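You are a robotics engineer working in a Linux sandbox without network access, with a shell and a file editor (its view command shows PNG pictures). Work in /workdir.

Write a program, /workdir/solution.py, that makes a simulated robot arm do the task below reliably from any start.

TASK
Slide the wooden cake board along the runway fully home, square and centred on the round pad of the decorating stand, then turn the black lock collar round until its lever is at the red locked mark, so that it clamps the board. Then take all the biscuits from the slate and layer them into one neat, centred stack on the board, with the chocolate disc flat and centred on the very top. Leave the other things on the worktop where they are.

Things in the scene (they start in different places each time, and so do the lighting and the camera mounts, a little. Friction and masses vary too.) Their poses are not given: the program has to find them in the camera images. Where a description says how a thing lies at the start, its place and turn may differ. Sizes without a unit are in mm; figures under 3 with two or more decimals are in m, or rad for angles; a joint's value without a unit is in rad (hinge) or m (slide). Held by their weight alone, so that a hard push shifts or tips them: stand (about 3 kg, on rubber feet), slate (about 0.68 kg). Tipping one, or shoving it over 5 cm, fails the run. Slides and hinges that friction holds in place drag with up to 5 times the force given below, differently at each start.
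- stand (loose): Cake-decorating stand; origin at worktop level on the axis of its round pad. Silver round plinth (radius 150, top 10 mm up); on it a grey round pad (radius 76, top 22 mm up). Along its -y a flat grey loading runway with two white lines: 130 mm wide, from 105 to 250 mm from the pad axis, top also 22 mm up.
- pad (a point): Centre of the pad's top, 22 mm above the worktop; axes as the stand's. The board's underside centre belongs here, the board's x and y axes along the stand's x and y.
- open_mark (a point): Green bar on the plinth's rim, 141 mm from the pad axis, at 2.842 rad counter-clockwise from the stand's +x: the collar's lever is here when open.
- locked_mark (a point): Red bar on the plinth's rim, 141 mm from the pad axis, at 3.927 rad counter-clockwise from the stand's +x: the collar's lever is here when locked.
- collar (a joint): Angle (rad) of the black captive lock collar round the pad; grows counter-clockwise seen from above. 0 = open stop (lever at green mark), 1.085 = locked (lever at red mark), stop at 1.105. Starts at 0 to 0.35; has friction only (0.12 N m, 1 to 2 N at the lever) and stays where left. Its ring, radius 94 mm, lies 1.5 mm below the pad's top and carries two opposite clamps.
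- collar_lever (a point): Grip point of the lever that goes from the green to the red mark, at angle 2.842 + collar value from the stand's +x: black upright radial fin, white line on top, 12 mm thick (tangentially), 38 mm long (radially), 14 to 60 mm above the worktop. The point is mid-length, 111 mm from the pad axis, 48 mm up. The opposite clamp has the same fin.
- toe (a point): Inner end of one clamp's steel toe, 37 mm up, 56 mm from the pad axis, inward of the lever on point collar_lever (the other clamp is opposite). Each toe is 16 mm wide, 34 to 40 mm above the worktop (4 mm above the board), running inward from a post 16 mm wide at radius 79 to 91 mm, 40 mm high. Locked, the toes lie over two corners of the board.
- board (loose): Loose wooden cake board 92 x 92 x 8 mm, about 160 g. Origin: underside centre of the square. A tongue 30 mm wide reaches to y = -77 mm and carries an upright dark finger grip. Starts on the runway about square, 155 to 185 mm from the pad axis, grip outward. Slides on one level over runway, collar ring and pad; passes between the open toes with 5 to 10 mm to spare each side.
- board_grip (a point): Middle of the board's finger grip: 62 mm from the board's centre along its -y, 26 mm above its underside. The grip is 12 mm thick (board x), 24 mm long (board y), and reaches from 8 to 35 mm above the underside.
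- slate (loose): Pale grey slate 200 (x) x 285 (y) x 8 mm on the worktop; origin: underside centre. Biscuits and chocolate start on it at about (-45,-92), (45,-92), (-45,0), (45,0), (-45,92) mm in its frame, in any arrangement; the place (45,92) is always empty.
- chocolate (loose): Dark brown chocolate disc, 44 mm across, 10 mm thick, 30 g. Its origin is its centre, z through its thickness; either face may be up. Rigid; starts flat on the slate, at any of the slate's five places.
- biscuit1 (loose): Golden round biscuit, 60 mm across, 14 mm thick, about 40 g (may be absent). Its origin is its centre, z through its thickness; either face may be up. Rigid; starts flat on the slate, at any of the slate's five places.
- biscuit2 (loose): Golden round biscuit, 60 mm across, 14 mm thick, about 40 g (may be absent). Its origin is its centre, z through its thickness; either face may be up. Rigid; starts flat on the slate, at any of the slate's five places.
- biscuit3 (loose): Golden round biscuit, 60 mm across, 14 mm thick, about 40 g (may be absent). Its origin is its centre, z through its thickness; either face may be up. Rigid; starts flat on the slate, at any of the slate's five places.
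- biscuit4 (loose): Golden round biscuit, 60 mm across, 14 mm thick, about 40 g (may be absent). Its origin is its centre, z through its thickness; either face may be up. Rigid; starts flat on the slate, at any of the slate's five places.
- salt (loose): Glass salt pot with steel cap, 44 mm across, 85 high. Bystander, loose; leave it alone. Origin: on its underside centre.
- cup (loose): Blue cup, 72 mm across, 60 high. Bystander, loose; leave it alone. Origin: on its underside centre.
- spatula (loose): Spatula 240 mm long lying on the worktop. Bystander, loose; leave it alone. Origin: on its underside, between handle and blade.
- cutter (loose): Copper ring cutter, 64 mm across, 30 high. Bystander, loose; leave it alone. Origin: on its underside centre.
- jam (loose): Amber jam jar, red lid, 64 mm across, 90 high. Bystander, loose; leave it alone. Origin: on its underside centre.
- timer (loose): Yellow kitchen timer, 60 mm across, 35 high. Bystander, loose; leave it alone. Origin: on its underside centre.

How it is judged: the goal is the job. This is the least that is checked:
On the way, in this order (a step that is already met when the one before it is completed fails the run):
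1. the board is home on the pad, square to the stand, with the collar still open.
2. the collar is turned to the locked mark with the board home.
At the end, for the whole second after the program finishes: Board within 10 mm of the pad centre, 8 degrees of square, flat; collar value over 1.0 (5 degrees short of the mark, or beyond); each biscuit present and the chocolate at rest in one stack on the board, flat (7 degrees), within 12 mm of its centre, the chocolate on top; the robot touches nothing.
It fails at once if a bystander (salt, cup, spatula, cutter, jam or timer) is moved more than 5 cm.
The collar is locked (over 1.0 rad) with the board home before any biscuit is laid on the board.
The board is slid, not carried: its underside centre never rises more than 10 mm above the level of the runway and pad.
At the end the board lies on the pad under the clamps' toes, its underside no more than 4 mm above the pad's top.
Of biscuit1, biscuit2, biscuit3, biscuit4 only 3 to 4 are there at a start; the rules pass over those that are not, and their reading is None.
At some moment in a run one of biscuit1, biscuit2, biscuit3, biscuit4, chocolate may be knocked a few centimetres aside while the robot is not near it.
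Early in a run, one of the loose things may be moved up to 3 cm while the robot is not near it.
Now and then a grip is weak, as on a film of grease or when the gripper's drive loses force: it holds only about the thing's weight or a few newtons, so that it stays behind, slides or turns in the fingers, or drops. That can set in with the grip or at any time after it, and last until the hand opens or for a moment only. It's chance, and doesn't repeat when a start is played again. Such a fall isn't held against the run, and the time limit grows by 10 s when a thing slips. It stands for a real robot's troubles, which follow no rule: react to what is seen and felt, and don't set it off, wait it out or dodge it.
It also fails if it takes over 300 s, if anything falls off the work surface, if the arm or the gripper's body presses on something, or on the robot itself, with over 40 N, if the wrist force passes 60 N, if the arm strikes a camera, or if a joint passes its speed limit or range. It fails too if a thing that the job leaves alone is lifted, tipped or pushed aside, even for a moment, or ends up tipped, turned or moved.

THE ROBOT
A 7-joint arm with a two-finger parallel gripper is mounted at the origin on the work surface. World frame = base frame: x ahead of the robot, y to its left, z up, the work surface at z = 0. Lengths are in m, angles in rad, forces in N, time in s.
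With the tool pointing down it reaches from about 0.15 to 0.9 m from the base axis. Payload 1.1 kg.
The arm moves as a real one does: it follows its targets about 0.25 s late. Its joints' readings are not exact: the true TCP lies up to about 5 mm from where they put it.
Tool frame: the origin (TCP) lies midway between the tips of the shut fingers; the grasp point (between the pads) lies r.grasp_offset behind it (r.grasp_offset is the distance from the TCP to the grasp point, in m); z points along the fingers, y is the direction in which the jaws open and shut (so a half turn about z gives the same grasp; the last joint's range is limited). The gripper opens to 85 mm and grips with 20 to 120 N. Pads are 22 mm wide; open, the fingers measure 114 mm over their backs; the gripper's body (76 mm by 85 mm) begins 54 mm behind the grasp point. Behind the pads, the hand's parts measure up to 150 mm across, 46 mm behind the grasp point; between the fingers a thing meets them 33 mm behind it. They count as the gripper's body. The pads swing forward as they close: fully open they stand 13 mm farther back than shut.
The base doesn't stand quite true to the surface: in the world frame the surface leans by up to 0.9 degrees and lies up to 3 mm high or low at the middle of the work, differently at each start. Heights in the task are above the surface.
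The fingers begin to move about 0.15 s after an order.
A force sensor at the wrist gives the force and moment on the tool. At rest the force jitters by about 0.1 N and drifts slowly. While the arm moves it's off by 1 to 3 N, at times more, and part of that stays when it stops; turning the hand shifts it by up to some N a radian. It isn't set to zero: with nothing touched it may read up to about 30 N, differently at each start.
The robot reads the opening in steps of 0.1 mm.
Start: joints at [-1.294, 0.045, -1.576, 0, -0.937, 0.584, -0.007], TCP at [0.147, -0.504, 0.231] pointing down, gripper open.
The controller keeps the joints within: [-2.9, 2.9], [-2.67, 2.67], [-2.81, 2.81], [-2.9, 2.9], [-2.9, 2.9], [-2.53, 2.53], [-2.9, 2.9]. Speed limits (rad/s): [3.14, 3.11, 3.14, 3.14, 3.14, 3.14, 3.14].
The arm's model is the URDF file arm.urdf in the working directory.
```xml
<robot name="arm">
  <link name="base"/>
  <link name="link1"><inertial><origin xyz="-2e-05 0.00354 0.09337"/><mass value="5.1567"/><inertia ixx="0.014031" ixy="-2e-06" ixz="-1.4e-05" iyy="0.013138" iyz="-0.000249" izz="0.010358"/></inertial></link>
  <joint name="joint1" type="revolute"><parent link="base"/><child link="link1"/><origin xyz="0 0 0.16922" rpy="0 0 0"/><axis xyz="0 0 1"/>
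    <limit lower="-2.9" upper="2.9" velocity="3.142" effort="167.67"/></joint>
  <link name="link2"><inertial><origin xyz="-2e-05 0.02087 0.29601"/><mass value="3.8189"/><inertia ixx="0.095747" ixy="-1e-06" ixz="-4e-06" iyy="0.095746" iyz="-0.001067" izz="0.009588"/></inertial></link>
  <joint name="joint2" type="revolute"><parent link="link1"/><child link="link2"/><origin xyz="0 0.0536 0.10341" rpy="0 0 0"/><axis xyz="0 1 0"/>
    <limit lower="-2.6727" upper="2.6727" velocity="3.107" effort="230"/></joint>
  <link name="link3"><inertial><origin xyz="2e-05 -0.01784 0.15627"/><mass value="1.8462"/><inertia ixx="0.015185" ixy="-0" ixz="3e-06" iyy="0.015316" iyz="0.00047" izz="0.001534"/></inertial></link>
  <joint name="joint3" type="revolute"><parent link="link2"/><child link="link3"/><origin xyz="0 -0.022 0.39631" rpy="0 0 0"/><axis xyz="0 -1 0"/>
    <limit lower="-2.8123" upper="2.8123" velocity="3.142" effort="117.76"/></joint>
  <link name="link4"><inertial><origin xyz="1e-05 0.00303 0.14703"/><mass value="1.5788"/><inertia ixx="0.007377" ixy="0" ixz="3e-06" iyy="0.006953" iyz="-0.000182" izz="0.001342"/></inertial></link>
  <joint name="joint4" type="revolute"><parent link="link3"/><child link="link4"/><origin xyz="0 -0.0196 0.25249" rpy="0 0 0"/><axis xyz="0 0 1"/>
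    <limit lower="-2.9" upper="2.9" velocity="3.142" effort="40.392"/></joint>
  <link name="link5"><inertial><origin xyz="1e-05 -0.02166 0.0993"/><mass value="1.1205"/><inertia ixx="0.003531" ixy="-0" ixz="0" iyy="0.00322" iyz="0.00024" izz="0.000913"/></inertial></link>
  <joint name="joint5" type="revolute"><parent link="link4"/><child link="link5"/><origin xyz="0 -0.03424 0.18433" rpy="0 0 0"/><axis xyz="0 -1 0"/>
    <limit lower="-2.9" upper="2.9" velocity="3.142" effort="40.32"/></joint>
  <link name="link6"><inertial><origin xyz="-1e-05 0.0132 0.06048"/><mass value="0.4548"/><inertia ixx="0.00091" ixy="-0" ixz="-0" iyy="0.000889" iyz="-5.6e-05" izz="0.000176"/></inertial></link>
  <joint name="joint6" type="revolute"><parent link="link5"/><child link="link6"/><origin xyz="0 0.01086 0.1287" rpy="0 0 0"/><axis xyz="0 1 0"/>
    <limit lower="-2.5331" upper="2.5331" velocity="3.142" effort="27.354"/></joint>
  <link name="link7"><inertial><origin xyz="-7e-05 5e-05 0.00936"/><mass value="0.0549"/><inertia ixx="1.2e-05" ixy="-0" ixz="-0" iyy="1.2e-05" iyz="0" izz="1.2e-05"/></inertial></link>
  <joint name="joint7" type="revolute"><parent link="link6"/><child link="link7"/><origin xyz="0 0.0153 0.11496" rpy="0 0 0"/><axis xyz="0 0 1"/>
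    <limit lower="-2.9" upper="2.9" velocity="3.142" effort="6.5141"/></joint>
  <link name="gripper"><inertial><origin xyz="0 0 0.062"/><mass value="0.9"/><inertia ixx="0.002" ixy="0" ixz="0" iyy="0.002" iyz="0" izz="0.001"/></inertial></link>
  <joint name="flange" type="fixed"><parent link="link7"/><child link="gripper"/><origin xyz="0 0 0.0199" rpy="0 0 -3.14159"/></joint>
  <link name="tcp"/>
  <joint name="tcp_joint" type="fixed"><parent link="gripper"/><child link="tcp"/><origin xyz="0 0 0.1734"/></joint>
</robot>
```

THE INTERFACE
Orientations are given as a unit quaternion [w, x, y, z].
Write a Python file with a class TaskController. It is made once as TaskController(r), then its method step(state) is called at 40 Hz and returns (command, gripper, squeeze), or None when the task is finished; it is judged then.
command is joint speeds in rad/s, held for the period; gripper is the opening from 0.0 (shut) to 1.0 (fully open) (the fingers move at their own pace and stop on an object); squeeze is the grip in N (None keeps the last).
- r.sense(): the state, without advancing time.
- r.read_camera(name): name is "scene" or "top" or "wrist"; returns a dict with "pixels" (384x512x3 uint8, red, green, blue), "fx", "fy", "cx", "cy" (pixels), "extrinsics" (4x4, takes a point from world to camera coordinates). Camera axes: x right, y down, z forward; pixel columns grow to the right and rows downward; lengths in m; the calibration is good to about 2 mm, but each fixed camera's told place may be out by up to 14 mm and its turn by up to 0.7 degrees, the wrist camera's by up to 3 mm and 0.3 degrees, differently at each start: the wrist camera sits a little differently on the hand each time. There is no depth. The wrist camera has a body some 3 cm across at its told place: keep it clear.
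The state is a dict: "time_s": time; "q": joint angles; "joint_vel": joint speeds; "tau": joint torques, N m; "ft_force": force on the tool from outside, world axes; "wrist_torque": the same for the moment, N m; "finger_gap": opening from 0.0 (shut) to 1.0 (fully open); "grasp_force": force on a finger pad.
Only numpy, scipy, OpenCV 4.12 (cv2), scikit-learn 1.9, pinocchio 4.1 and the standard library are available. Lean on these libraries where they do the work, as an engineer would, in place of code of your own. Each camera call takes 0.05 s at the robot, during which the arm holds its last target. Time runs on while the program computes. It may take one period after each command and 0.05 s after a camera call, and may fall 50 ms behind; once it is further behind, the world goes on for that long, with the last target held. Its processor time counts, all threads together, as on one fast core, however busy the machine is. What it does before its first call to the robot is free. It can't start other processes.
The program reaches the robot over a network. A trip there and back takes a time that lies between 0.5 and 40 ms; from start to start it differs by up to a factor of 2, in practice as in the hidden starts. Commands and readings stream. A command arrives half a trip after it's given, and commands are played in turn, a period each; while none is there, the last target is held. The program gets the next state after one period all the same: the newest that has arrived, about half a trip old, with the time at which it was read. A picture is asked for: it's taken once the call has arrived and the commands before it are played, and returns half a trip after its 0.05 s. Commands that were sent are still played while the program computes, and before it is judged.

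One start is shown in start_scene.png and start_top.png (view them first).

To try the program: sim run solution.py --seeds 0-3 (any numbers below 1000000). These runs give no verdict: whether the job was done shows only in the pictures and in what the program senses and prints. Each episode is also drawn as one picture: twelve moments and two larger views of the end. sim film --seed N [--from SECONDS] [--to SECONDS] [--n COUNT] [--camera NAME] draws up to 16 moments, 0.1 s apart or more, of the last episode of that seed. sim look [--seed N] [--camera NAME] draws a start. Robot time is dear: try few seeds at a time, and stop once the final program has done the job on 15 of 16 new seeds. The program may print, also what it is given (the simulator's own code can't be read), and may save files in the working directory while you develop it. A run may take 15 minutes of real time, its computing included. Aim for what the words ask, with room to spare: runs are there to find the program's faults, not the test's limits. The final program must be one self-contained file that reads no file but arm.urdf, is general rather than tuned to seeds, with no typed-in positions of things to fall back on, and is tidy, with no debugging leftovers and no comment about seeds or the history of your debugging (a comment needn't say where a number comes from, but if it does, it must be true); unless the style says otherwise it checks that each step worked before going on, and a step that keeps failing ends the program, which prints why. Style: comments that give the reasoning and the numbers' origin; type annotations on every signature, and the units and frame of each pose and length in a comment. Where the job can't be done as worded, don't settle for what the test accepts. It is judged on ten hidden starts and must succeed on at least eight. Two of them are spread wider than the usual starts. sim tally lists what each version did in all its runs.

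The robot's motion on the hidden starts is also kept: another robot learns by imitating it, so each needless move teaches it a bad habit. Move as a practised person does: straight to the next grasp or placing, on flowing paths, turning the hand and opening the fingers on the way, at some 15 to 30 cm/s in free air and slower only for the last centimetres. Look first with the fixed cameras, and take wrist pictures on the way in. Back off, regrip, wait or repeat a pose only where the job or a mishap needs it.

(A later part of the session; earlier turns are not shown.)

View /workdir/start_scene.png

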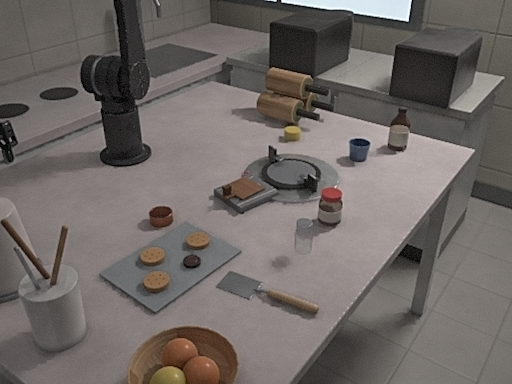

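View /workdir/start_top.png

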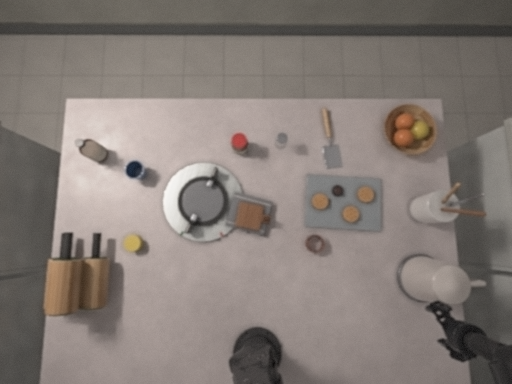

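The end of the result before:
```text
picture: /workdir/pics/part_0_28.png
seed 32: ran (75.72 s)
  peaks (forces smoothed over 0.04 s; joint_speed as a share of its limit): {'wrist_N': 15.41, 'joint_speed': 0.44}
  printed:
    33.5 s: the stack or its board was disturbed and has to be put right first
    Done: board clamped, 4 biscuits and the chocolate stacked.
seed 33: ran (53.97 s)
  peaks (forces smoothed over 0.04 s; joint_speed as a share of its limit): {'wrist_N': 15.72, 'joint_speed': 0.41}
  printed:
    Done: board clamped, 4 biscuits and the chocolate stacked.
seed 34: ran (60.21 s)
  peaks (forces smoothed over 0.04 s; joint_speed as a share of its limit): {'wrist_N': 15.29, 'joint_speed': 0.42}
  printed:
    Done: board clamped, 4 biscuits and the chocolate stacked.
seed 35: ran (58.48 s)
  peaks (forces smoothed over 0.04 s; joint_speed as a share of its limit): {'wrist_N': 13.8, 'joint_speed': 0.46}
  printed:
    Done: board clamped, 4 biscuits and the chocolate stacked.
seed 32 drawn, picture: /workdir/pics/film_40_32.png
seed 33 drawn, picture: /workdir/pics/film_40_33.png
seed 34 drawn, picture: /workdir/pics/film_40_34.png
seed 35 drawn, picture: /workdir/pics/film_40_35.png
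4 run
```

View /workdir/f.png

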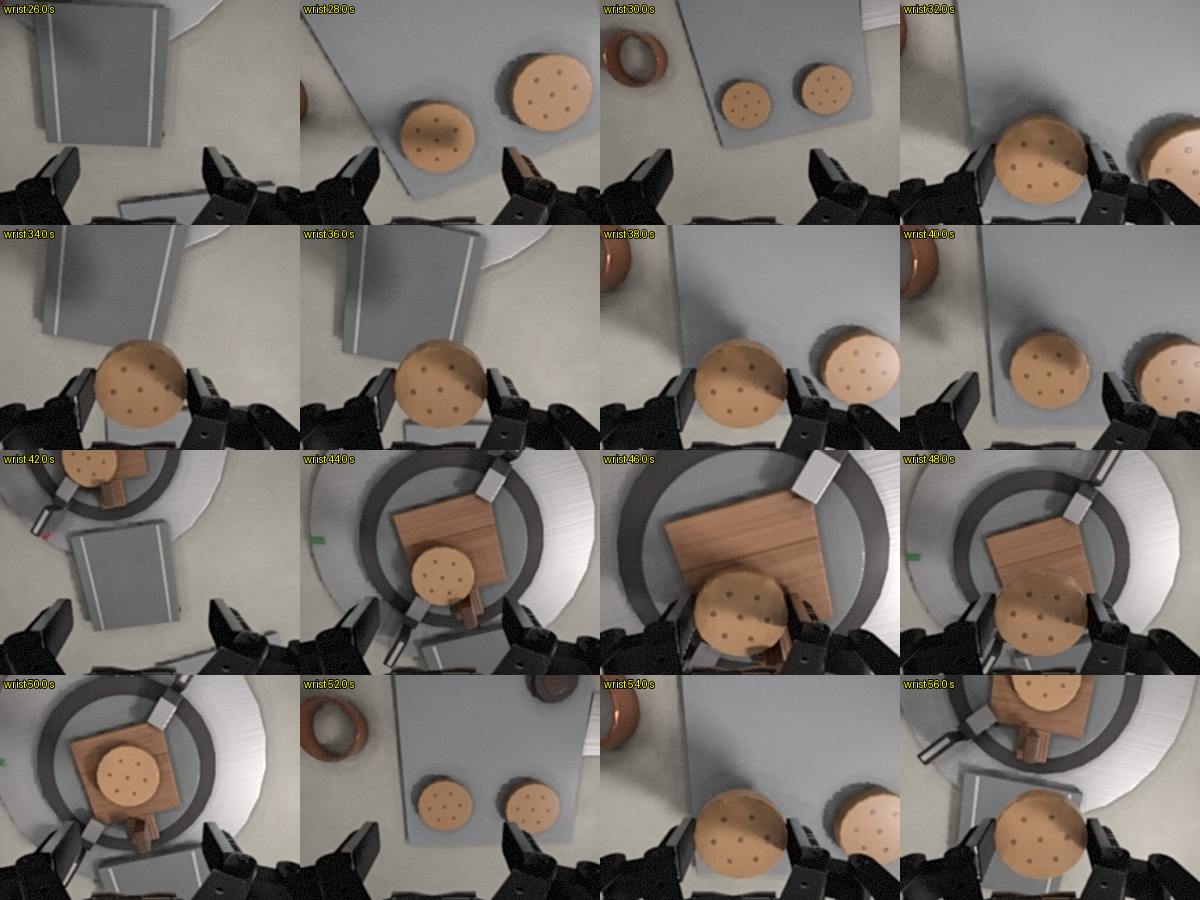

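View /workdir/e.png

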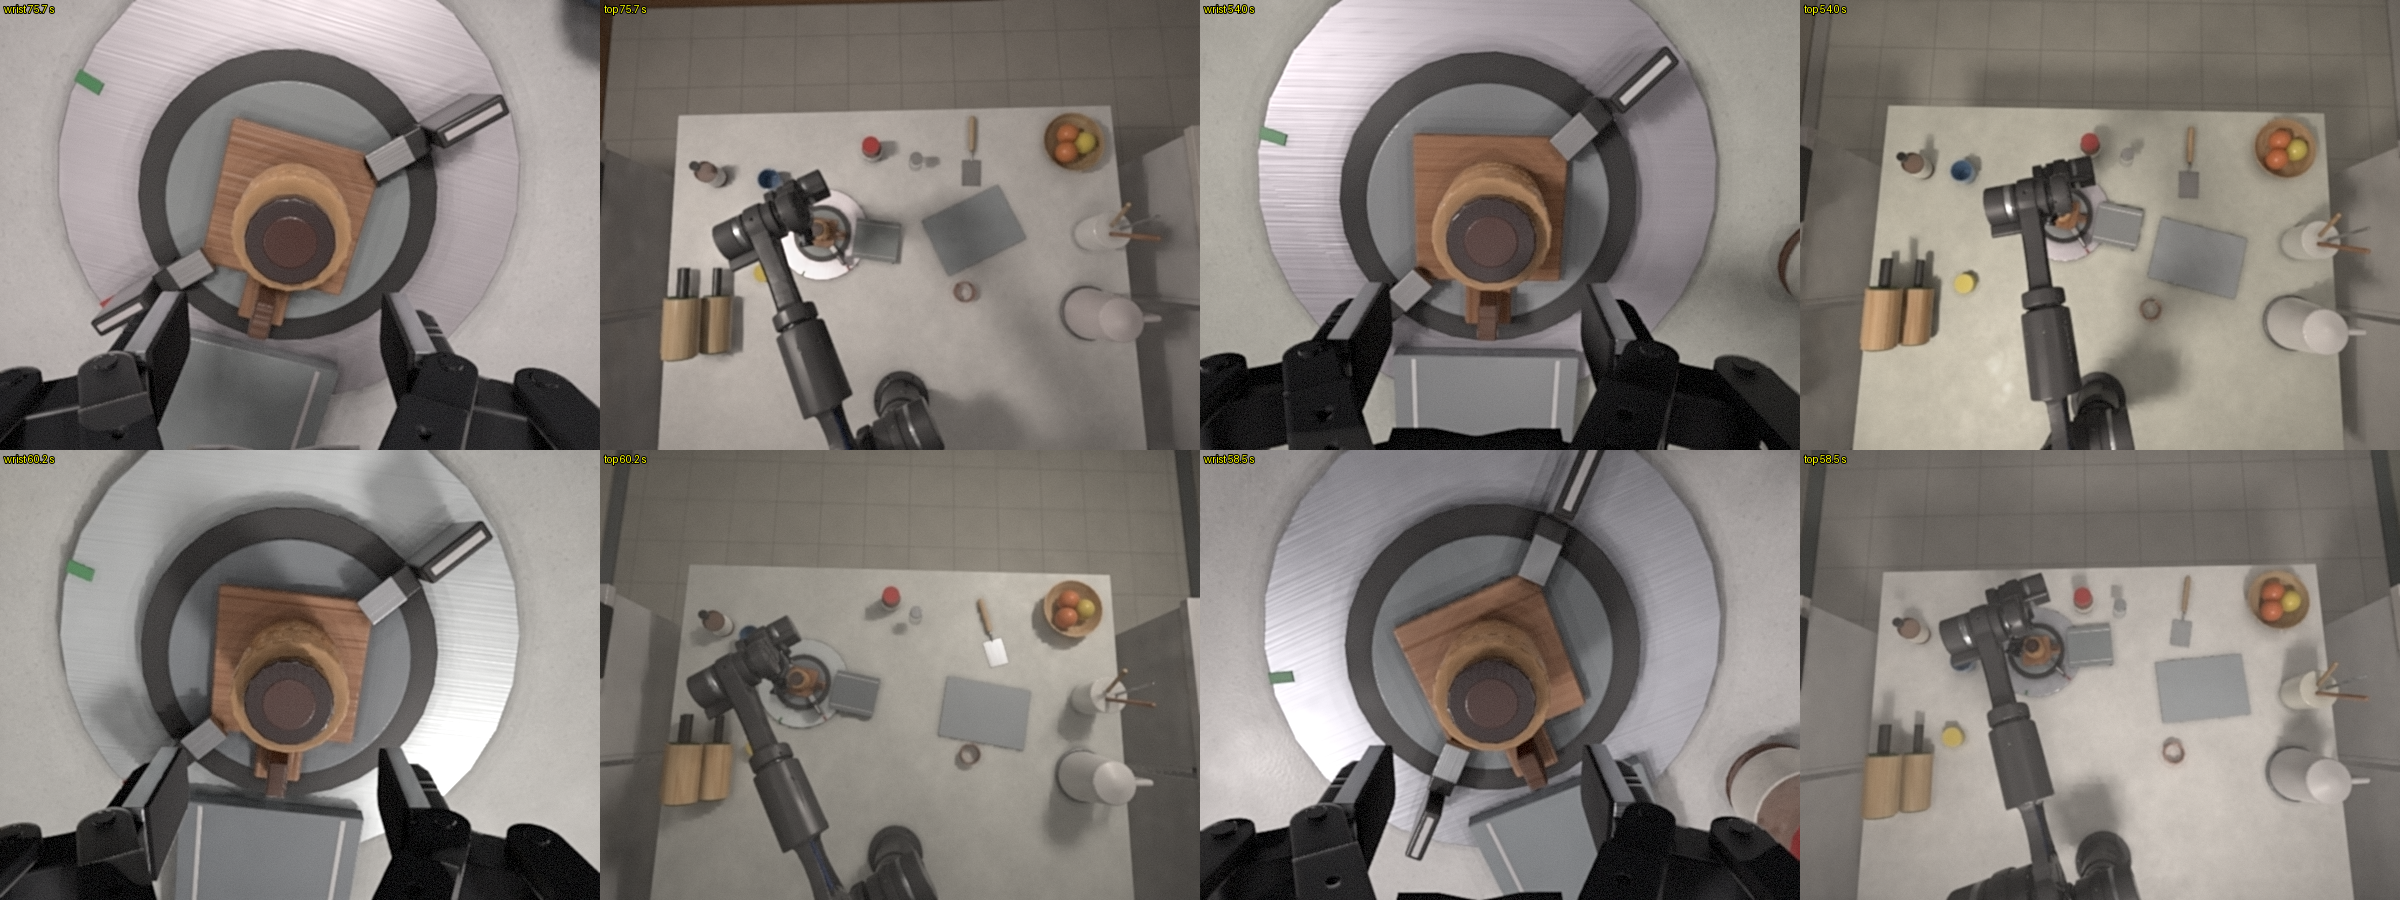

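```bash
cd /workdir && sim film --seed 32 --from 20 --to 42.5 --n 16 --camera wrist | tee /tmp/f.txt; cp $(grep -o '/workdir/pics/[^ ]*png' /tmp/f.txt | tail -1) f.png; sim tally | tail -3; grep -n "open(\|print(\|imwrite\|pickle" solution.py; wc -l solution.py
```

View /workdir/f.png

```text
picture: /workdir/pics/part_1_32.png
version 10, dev/injected.py: 4 runs, on seeds 10-13; peak wrist force 22 N, highest fall 92 mm, largest shift of a thing to be left alone 0 mm
version 11, dev/injected.py: 4 runs, on seeds 11-12,14-15; peak wrist force 28 N, highest fall 95 mm, largest shift of a thing to be left alone 1 mm
version 12, solution.py as it stands: 16 runs, on seeds 20-35; peak wrist force 17 N, highest fall 1 mm, largest shift of a thing to be left alone 3 mm
744:            print(f"Stopped: {reason}")
755:                print(f"Done: board clamped, {self.layers} biscuits and the chocolate stacked.")
765:                print(f"{self.state['time_s']:.1f} s: {reason}")
1513 solution.py
```

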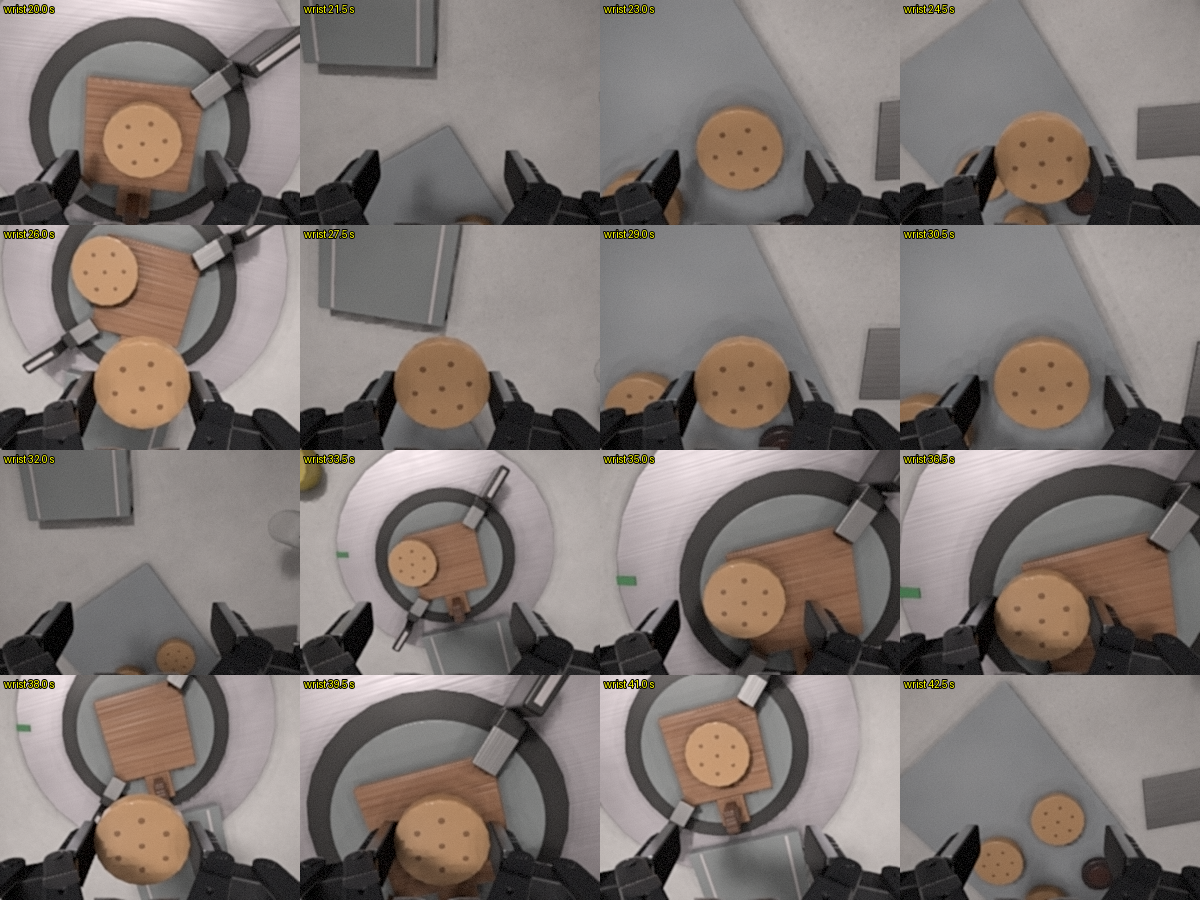

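```bash
cd /workdir && sim tally --help 2>&1 | head -20; sim film --seed 26 --n 2 --camera top; sim film --seed 26 --n 4 --camera top;  python3 -c "
import cv2,glob
for f in glob.glob('pics/part_*_26.png'): print(f,cv2.imread(f).shape)"
```

```text
usage: sim tally [-h] [program]

positional arguments:
  program

options:
  -h, --help  show this help message and exit
picture: /workdir/pics/part_2_26.png
picture: /workdir/pics/part_3_26.png
pics/part_2_26.png (450, 1200, 3)
pics/part_3_26.png (900, 1200, 3)
```

```bash
cd /workdir && for s in $(seq 20 35); do p=$(sim film --seed $s --n 2 --camera top | grep -o '/workdir/pics/[^ ]*png'); cp $p data/se_$s.png; done; python3 - <<'E'
import cv2,numpy as np
out=[]
for s in range(20,36):
    im=cv2.imread(f'data/se_{s}.png').astype(np.float32); a,b=im[:,:600],im[:,600:]
    a=cv2.GaussianBlur(a,(0,0),.8);b=cv2.GaussianBlur(b,(0,0),.8)
    d=np.clip(128+3*(b-a*np.median(b)/np.median(a)),0,255)[90:370,80:500].astype(np.uint8).copy()
    cv2.putText(d,str(s),(5,20),0,.7,(0,255,0),2);out.append(d)
cv2.imwrite('e.png',np.vstack([np.hstack(out[i:i+4]) for i in range(0,16,4)]))
E
```

View /workdir/e.png

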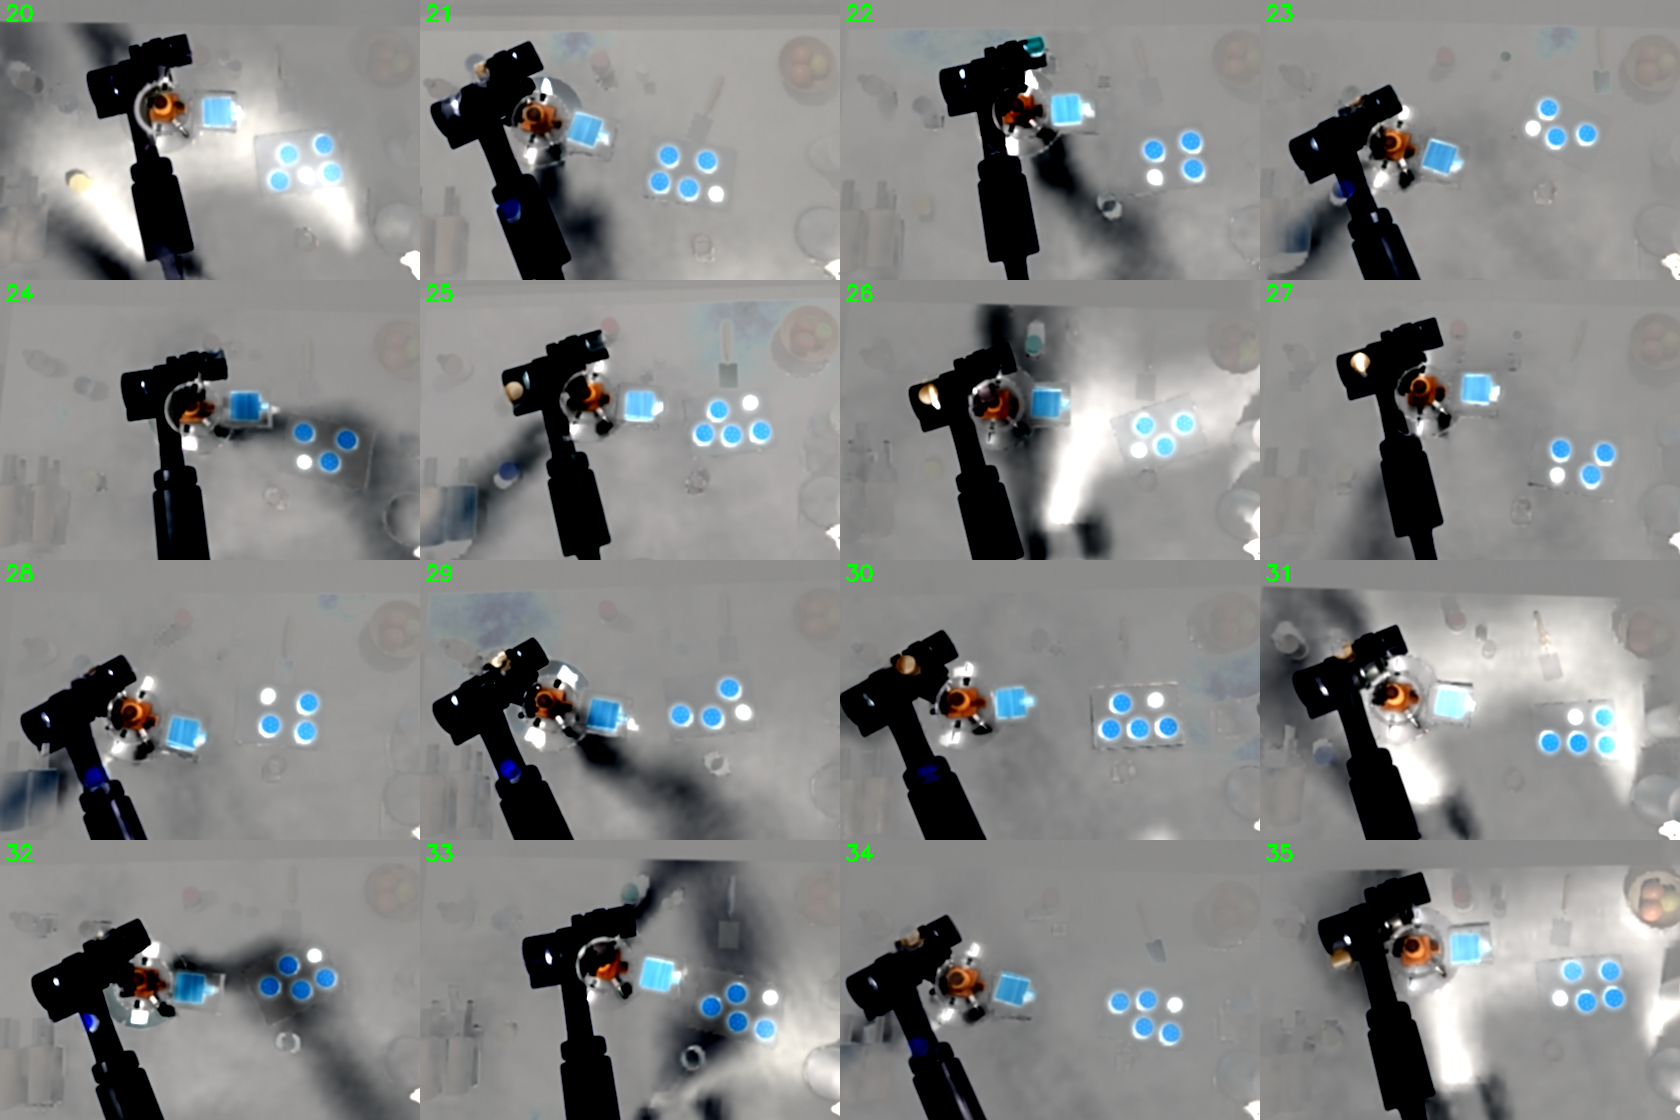

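```bash
cd /workdir && python3 - <<'E'
import cv2,numpy as np
out=[]
for s in range(20,36):
    im=cv2.imread(f'data/se_{s}.png').astype(np.float32).mean(2); a,b=np.log(im[:,:600]+5),np.log(im[:,600:]+5)
    hp=lambda x: cv2.GaussianBlur(x,(0,0),.7)-cv2.GaussianBlur(x,(0,0),3)
    d=np.clip(128+900*(hp(b)-hp(a)),0,255)[100:350,200:480].astype(np.uint8)
    d=cv2.cvtColor(cv2.resize(d,None,fx=1.7,fy=1.7),cv2.COLOR_GRAY2BGR)
    cv2.putText(d,str(s),(5,20),0,.7,(0,255,0),2);out.append(d)
cv2.imwrite('e.png',np.vstack([np.hstack(out[i:i+4]) for i in range(0,16,4)]))
E
cp pics/film_36_30.png f.png
```

View /workdir/e.png

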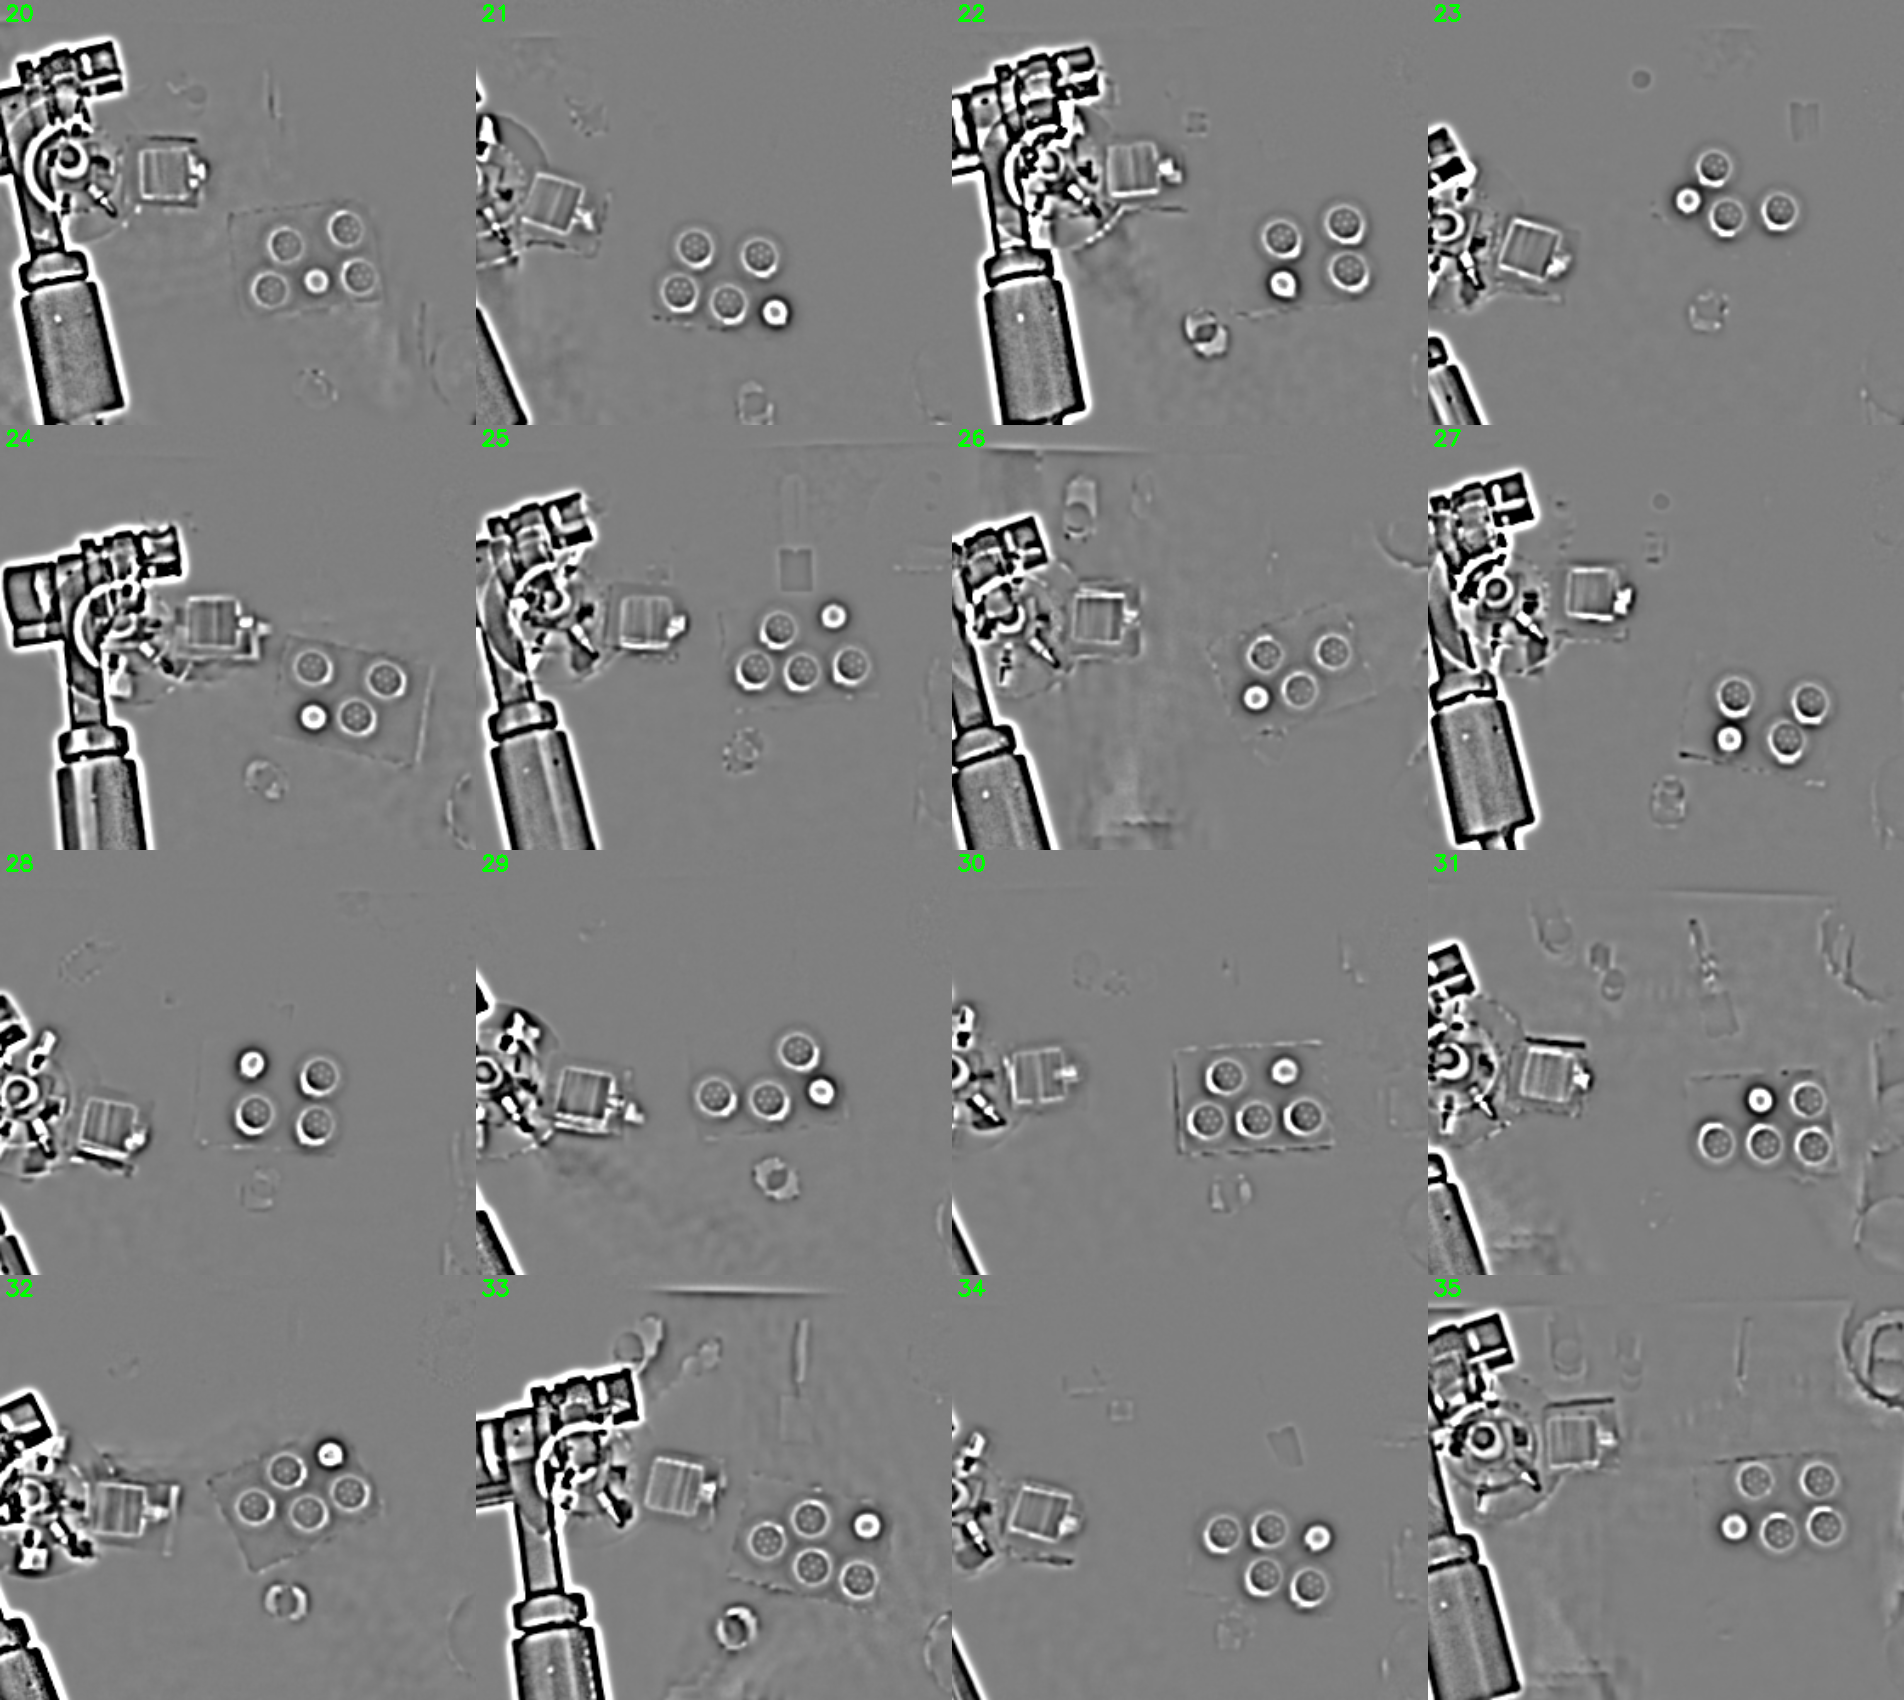

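```bash
cd /workdir && python3 - <<'E'
import cv2,numpy as np,subprocess,re
def film(a,b,n,cam='top'):
    o=subprocess.run(f'sim film --seed 30 --from {a} --to {b} --n {n} --camera {cam}',shell=True,capture_output=True,text=True).stdout
    return cv2.imread(re.findall(r'/workdir/pics/\S+png',o)[-1])
fr=[]
for a in (0,16,32,48):
    im=film(a,min(a+12,62.8),4)
    fr+=[im[r*450:(r+1)*450,c*600:(c+1)*600] for r in (0,1) for c in (0,1)]
hp=lambda x: (lambda y: cv2.GaussianBlur(y,(0,0),.7)-cv2.GaussianBlur(y,(0,0),3))(np.log(x.astype(np.float32).mean(2)+5))
out=[]
for i,f in enumerate(fr):
    d=np.clip(128+900*(hp(f)-hp(fr[0])),0,255)[170:320,300:460].astype(np.uint8)
    d=cv2.cvtColor(cv2.resize(d,None,fx=2.5,fy=2.5),cv2.COLOR_GRAY2BGR)
    cv2.putText(d,str(4*i),(5,20),0,.7,(0,255,0),2);out.append(d)
cv2.imwrite('e.png',np.vstack([np.hstack(out[i:i+4]) for i in range(0,16,4)]))
E
```

View /workdir/e.png

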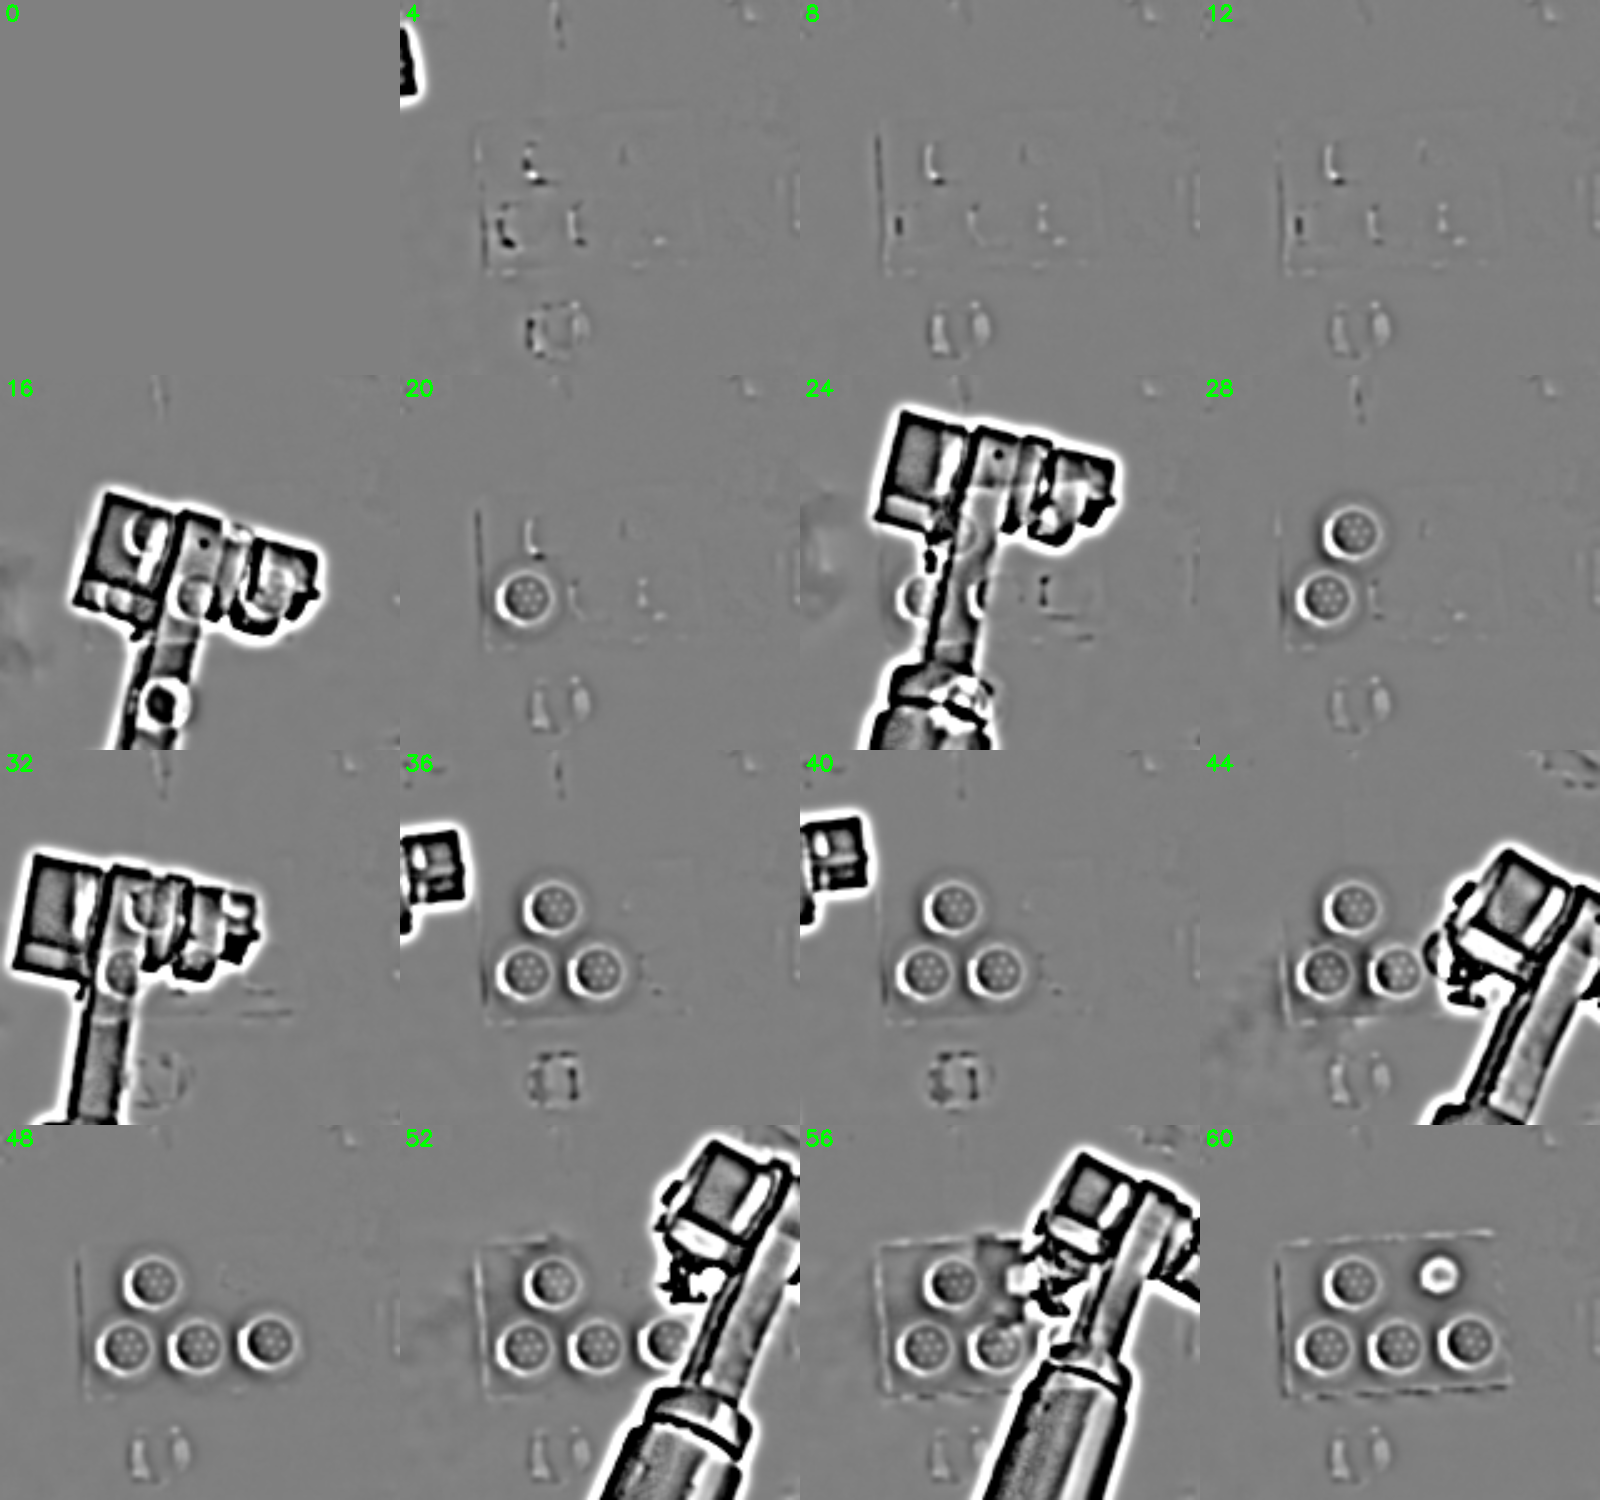

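```bash
cd /workdir && cp $(sim film --seed 30 --from 51 --to 57 --n 16 --camera wrist | grep -o '/workdir/pics/[^ ]*png') f.png; cp $(sim film --seed 30 --from 30 --to 45 --n 16 --camera wrist | grep -o '/workdir/pics/[^ ]*png') e.png; cat dev/t10.py; ls data/*.pkl | wc -l; cat dev/show.py
```

View /workdir/f.png

View /workdir/e.png

```text
exec(open('dev/t9.py').read().split("if __name__")[0])
import time
for key,zs,zt in(('old_e3747efc',.0177,.085),('old_6aa26a37',.018,.082),('old_5f407b2b',.0155,.098),('old_0f6dcae0',.012,.081),('old1',.0155,.098)):
    print(key)
    for t,gap,tag,v in views(key):
        if t<14 or 41<gap<44 or 58<gap<60: continue
        z=zs if v.tool[1,3]<0 else zt;t0=time.time()
        p=find_chocolate(v,np.r_[v.tool[:2,3],z],.11);dt=time.time()-t0
        q=find_chocolate(v,np.r_[v.tool[:2,3],z-.015 if z>.05 else z+.015],.11)
        if p or q or z<.05: print('  %.1f'%t,tag.split('<')[1],f(p and p.top),f(q and q.top),int(dt*1e3))
18
import pickle,sys,numpy as np,cv2
np.set_printoptions(precision=1,suppress=True,linewidth=170)
log,pics,ev,M,sh=pickle.load(open(f'data/run_{sys.argv[1]}.pkl','rb'))
print('\n'.join(ev));print('cpu',sorted([(int(l[4]*1e3),round(l[0]['time_s'],1)) for l in log])[-8:], 'npics',len(pics))
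ims=[]
for tag,n,c,st,k in pics:
    if n=='top' and len(sys.argv)<3: continue
    im=cv2.resize(c['pixels'][...,::-1],None,fx=.65,fy=.65,interpolation=cv2.INTER_AREA);cv2.putText(im,'%.1f %s'%(st['time_s'],tag.split('<')[1]),(3,14),0,.5,(0,255,0),1);ims.append(im)
while len(ims)%6: ims.append(ims[0]*0)
cv2.imwrite('m.png',np.vstack([np.hstack(ims[i:i+6]) for i in range(0,len(ims),6)]))
```

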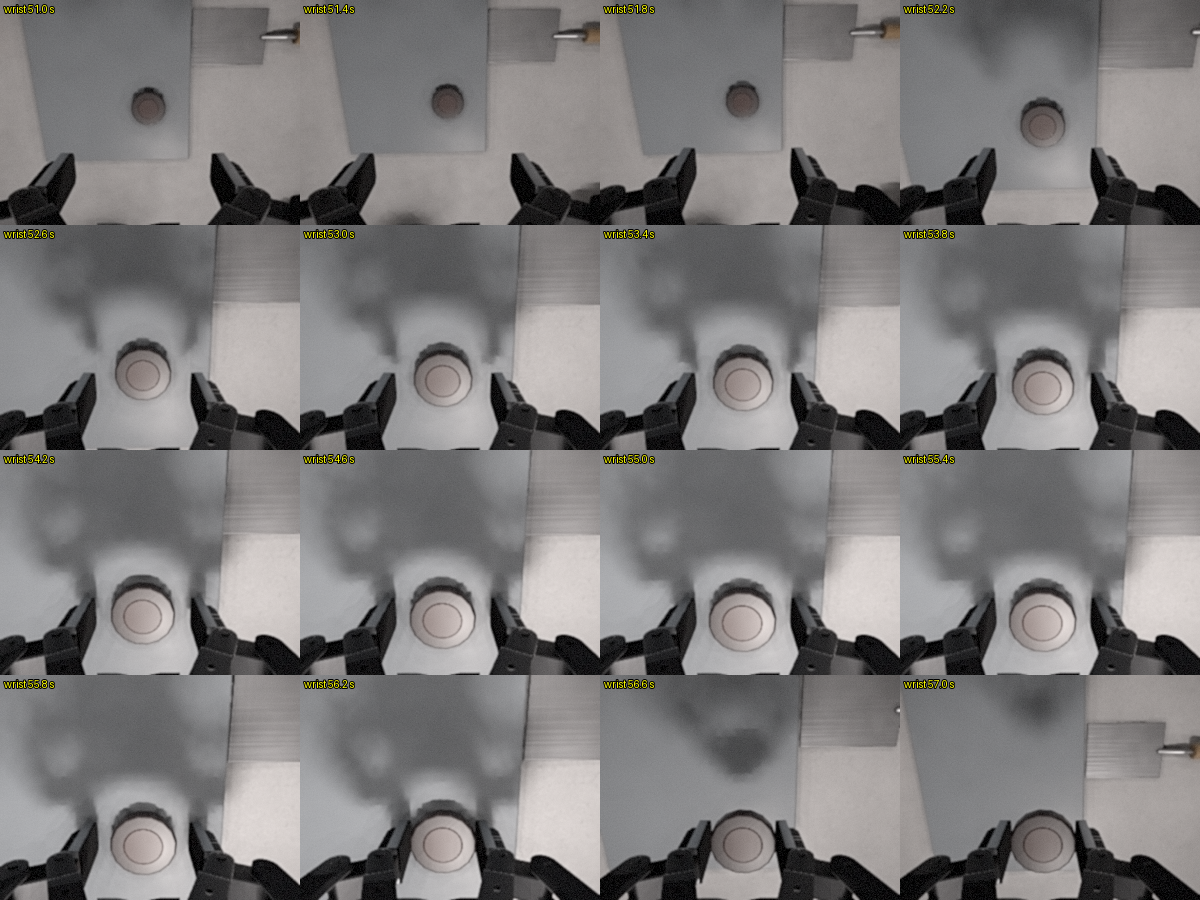

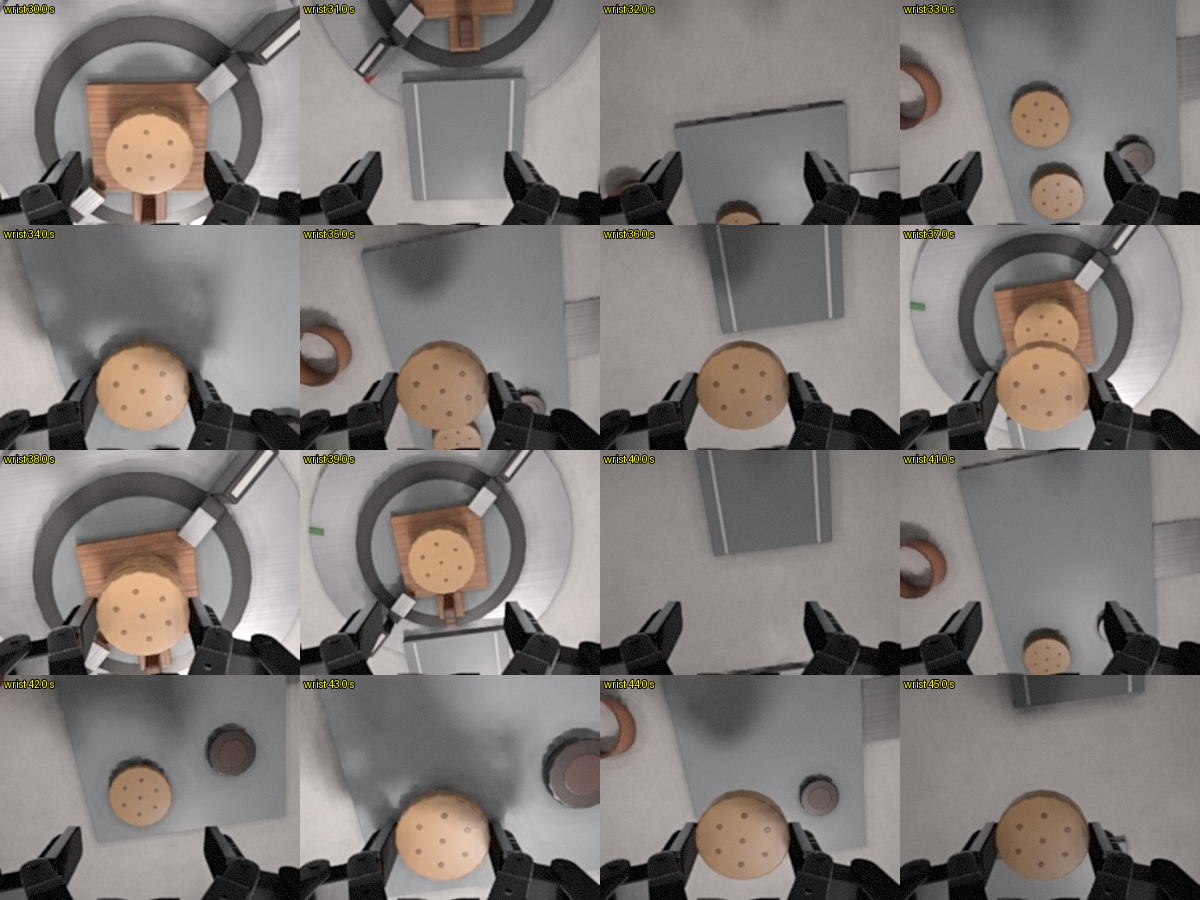

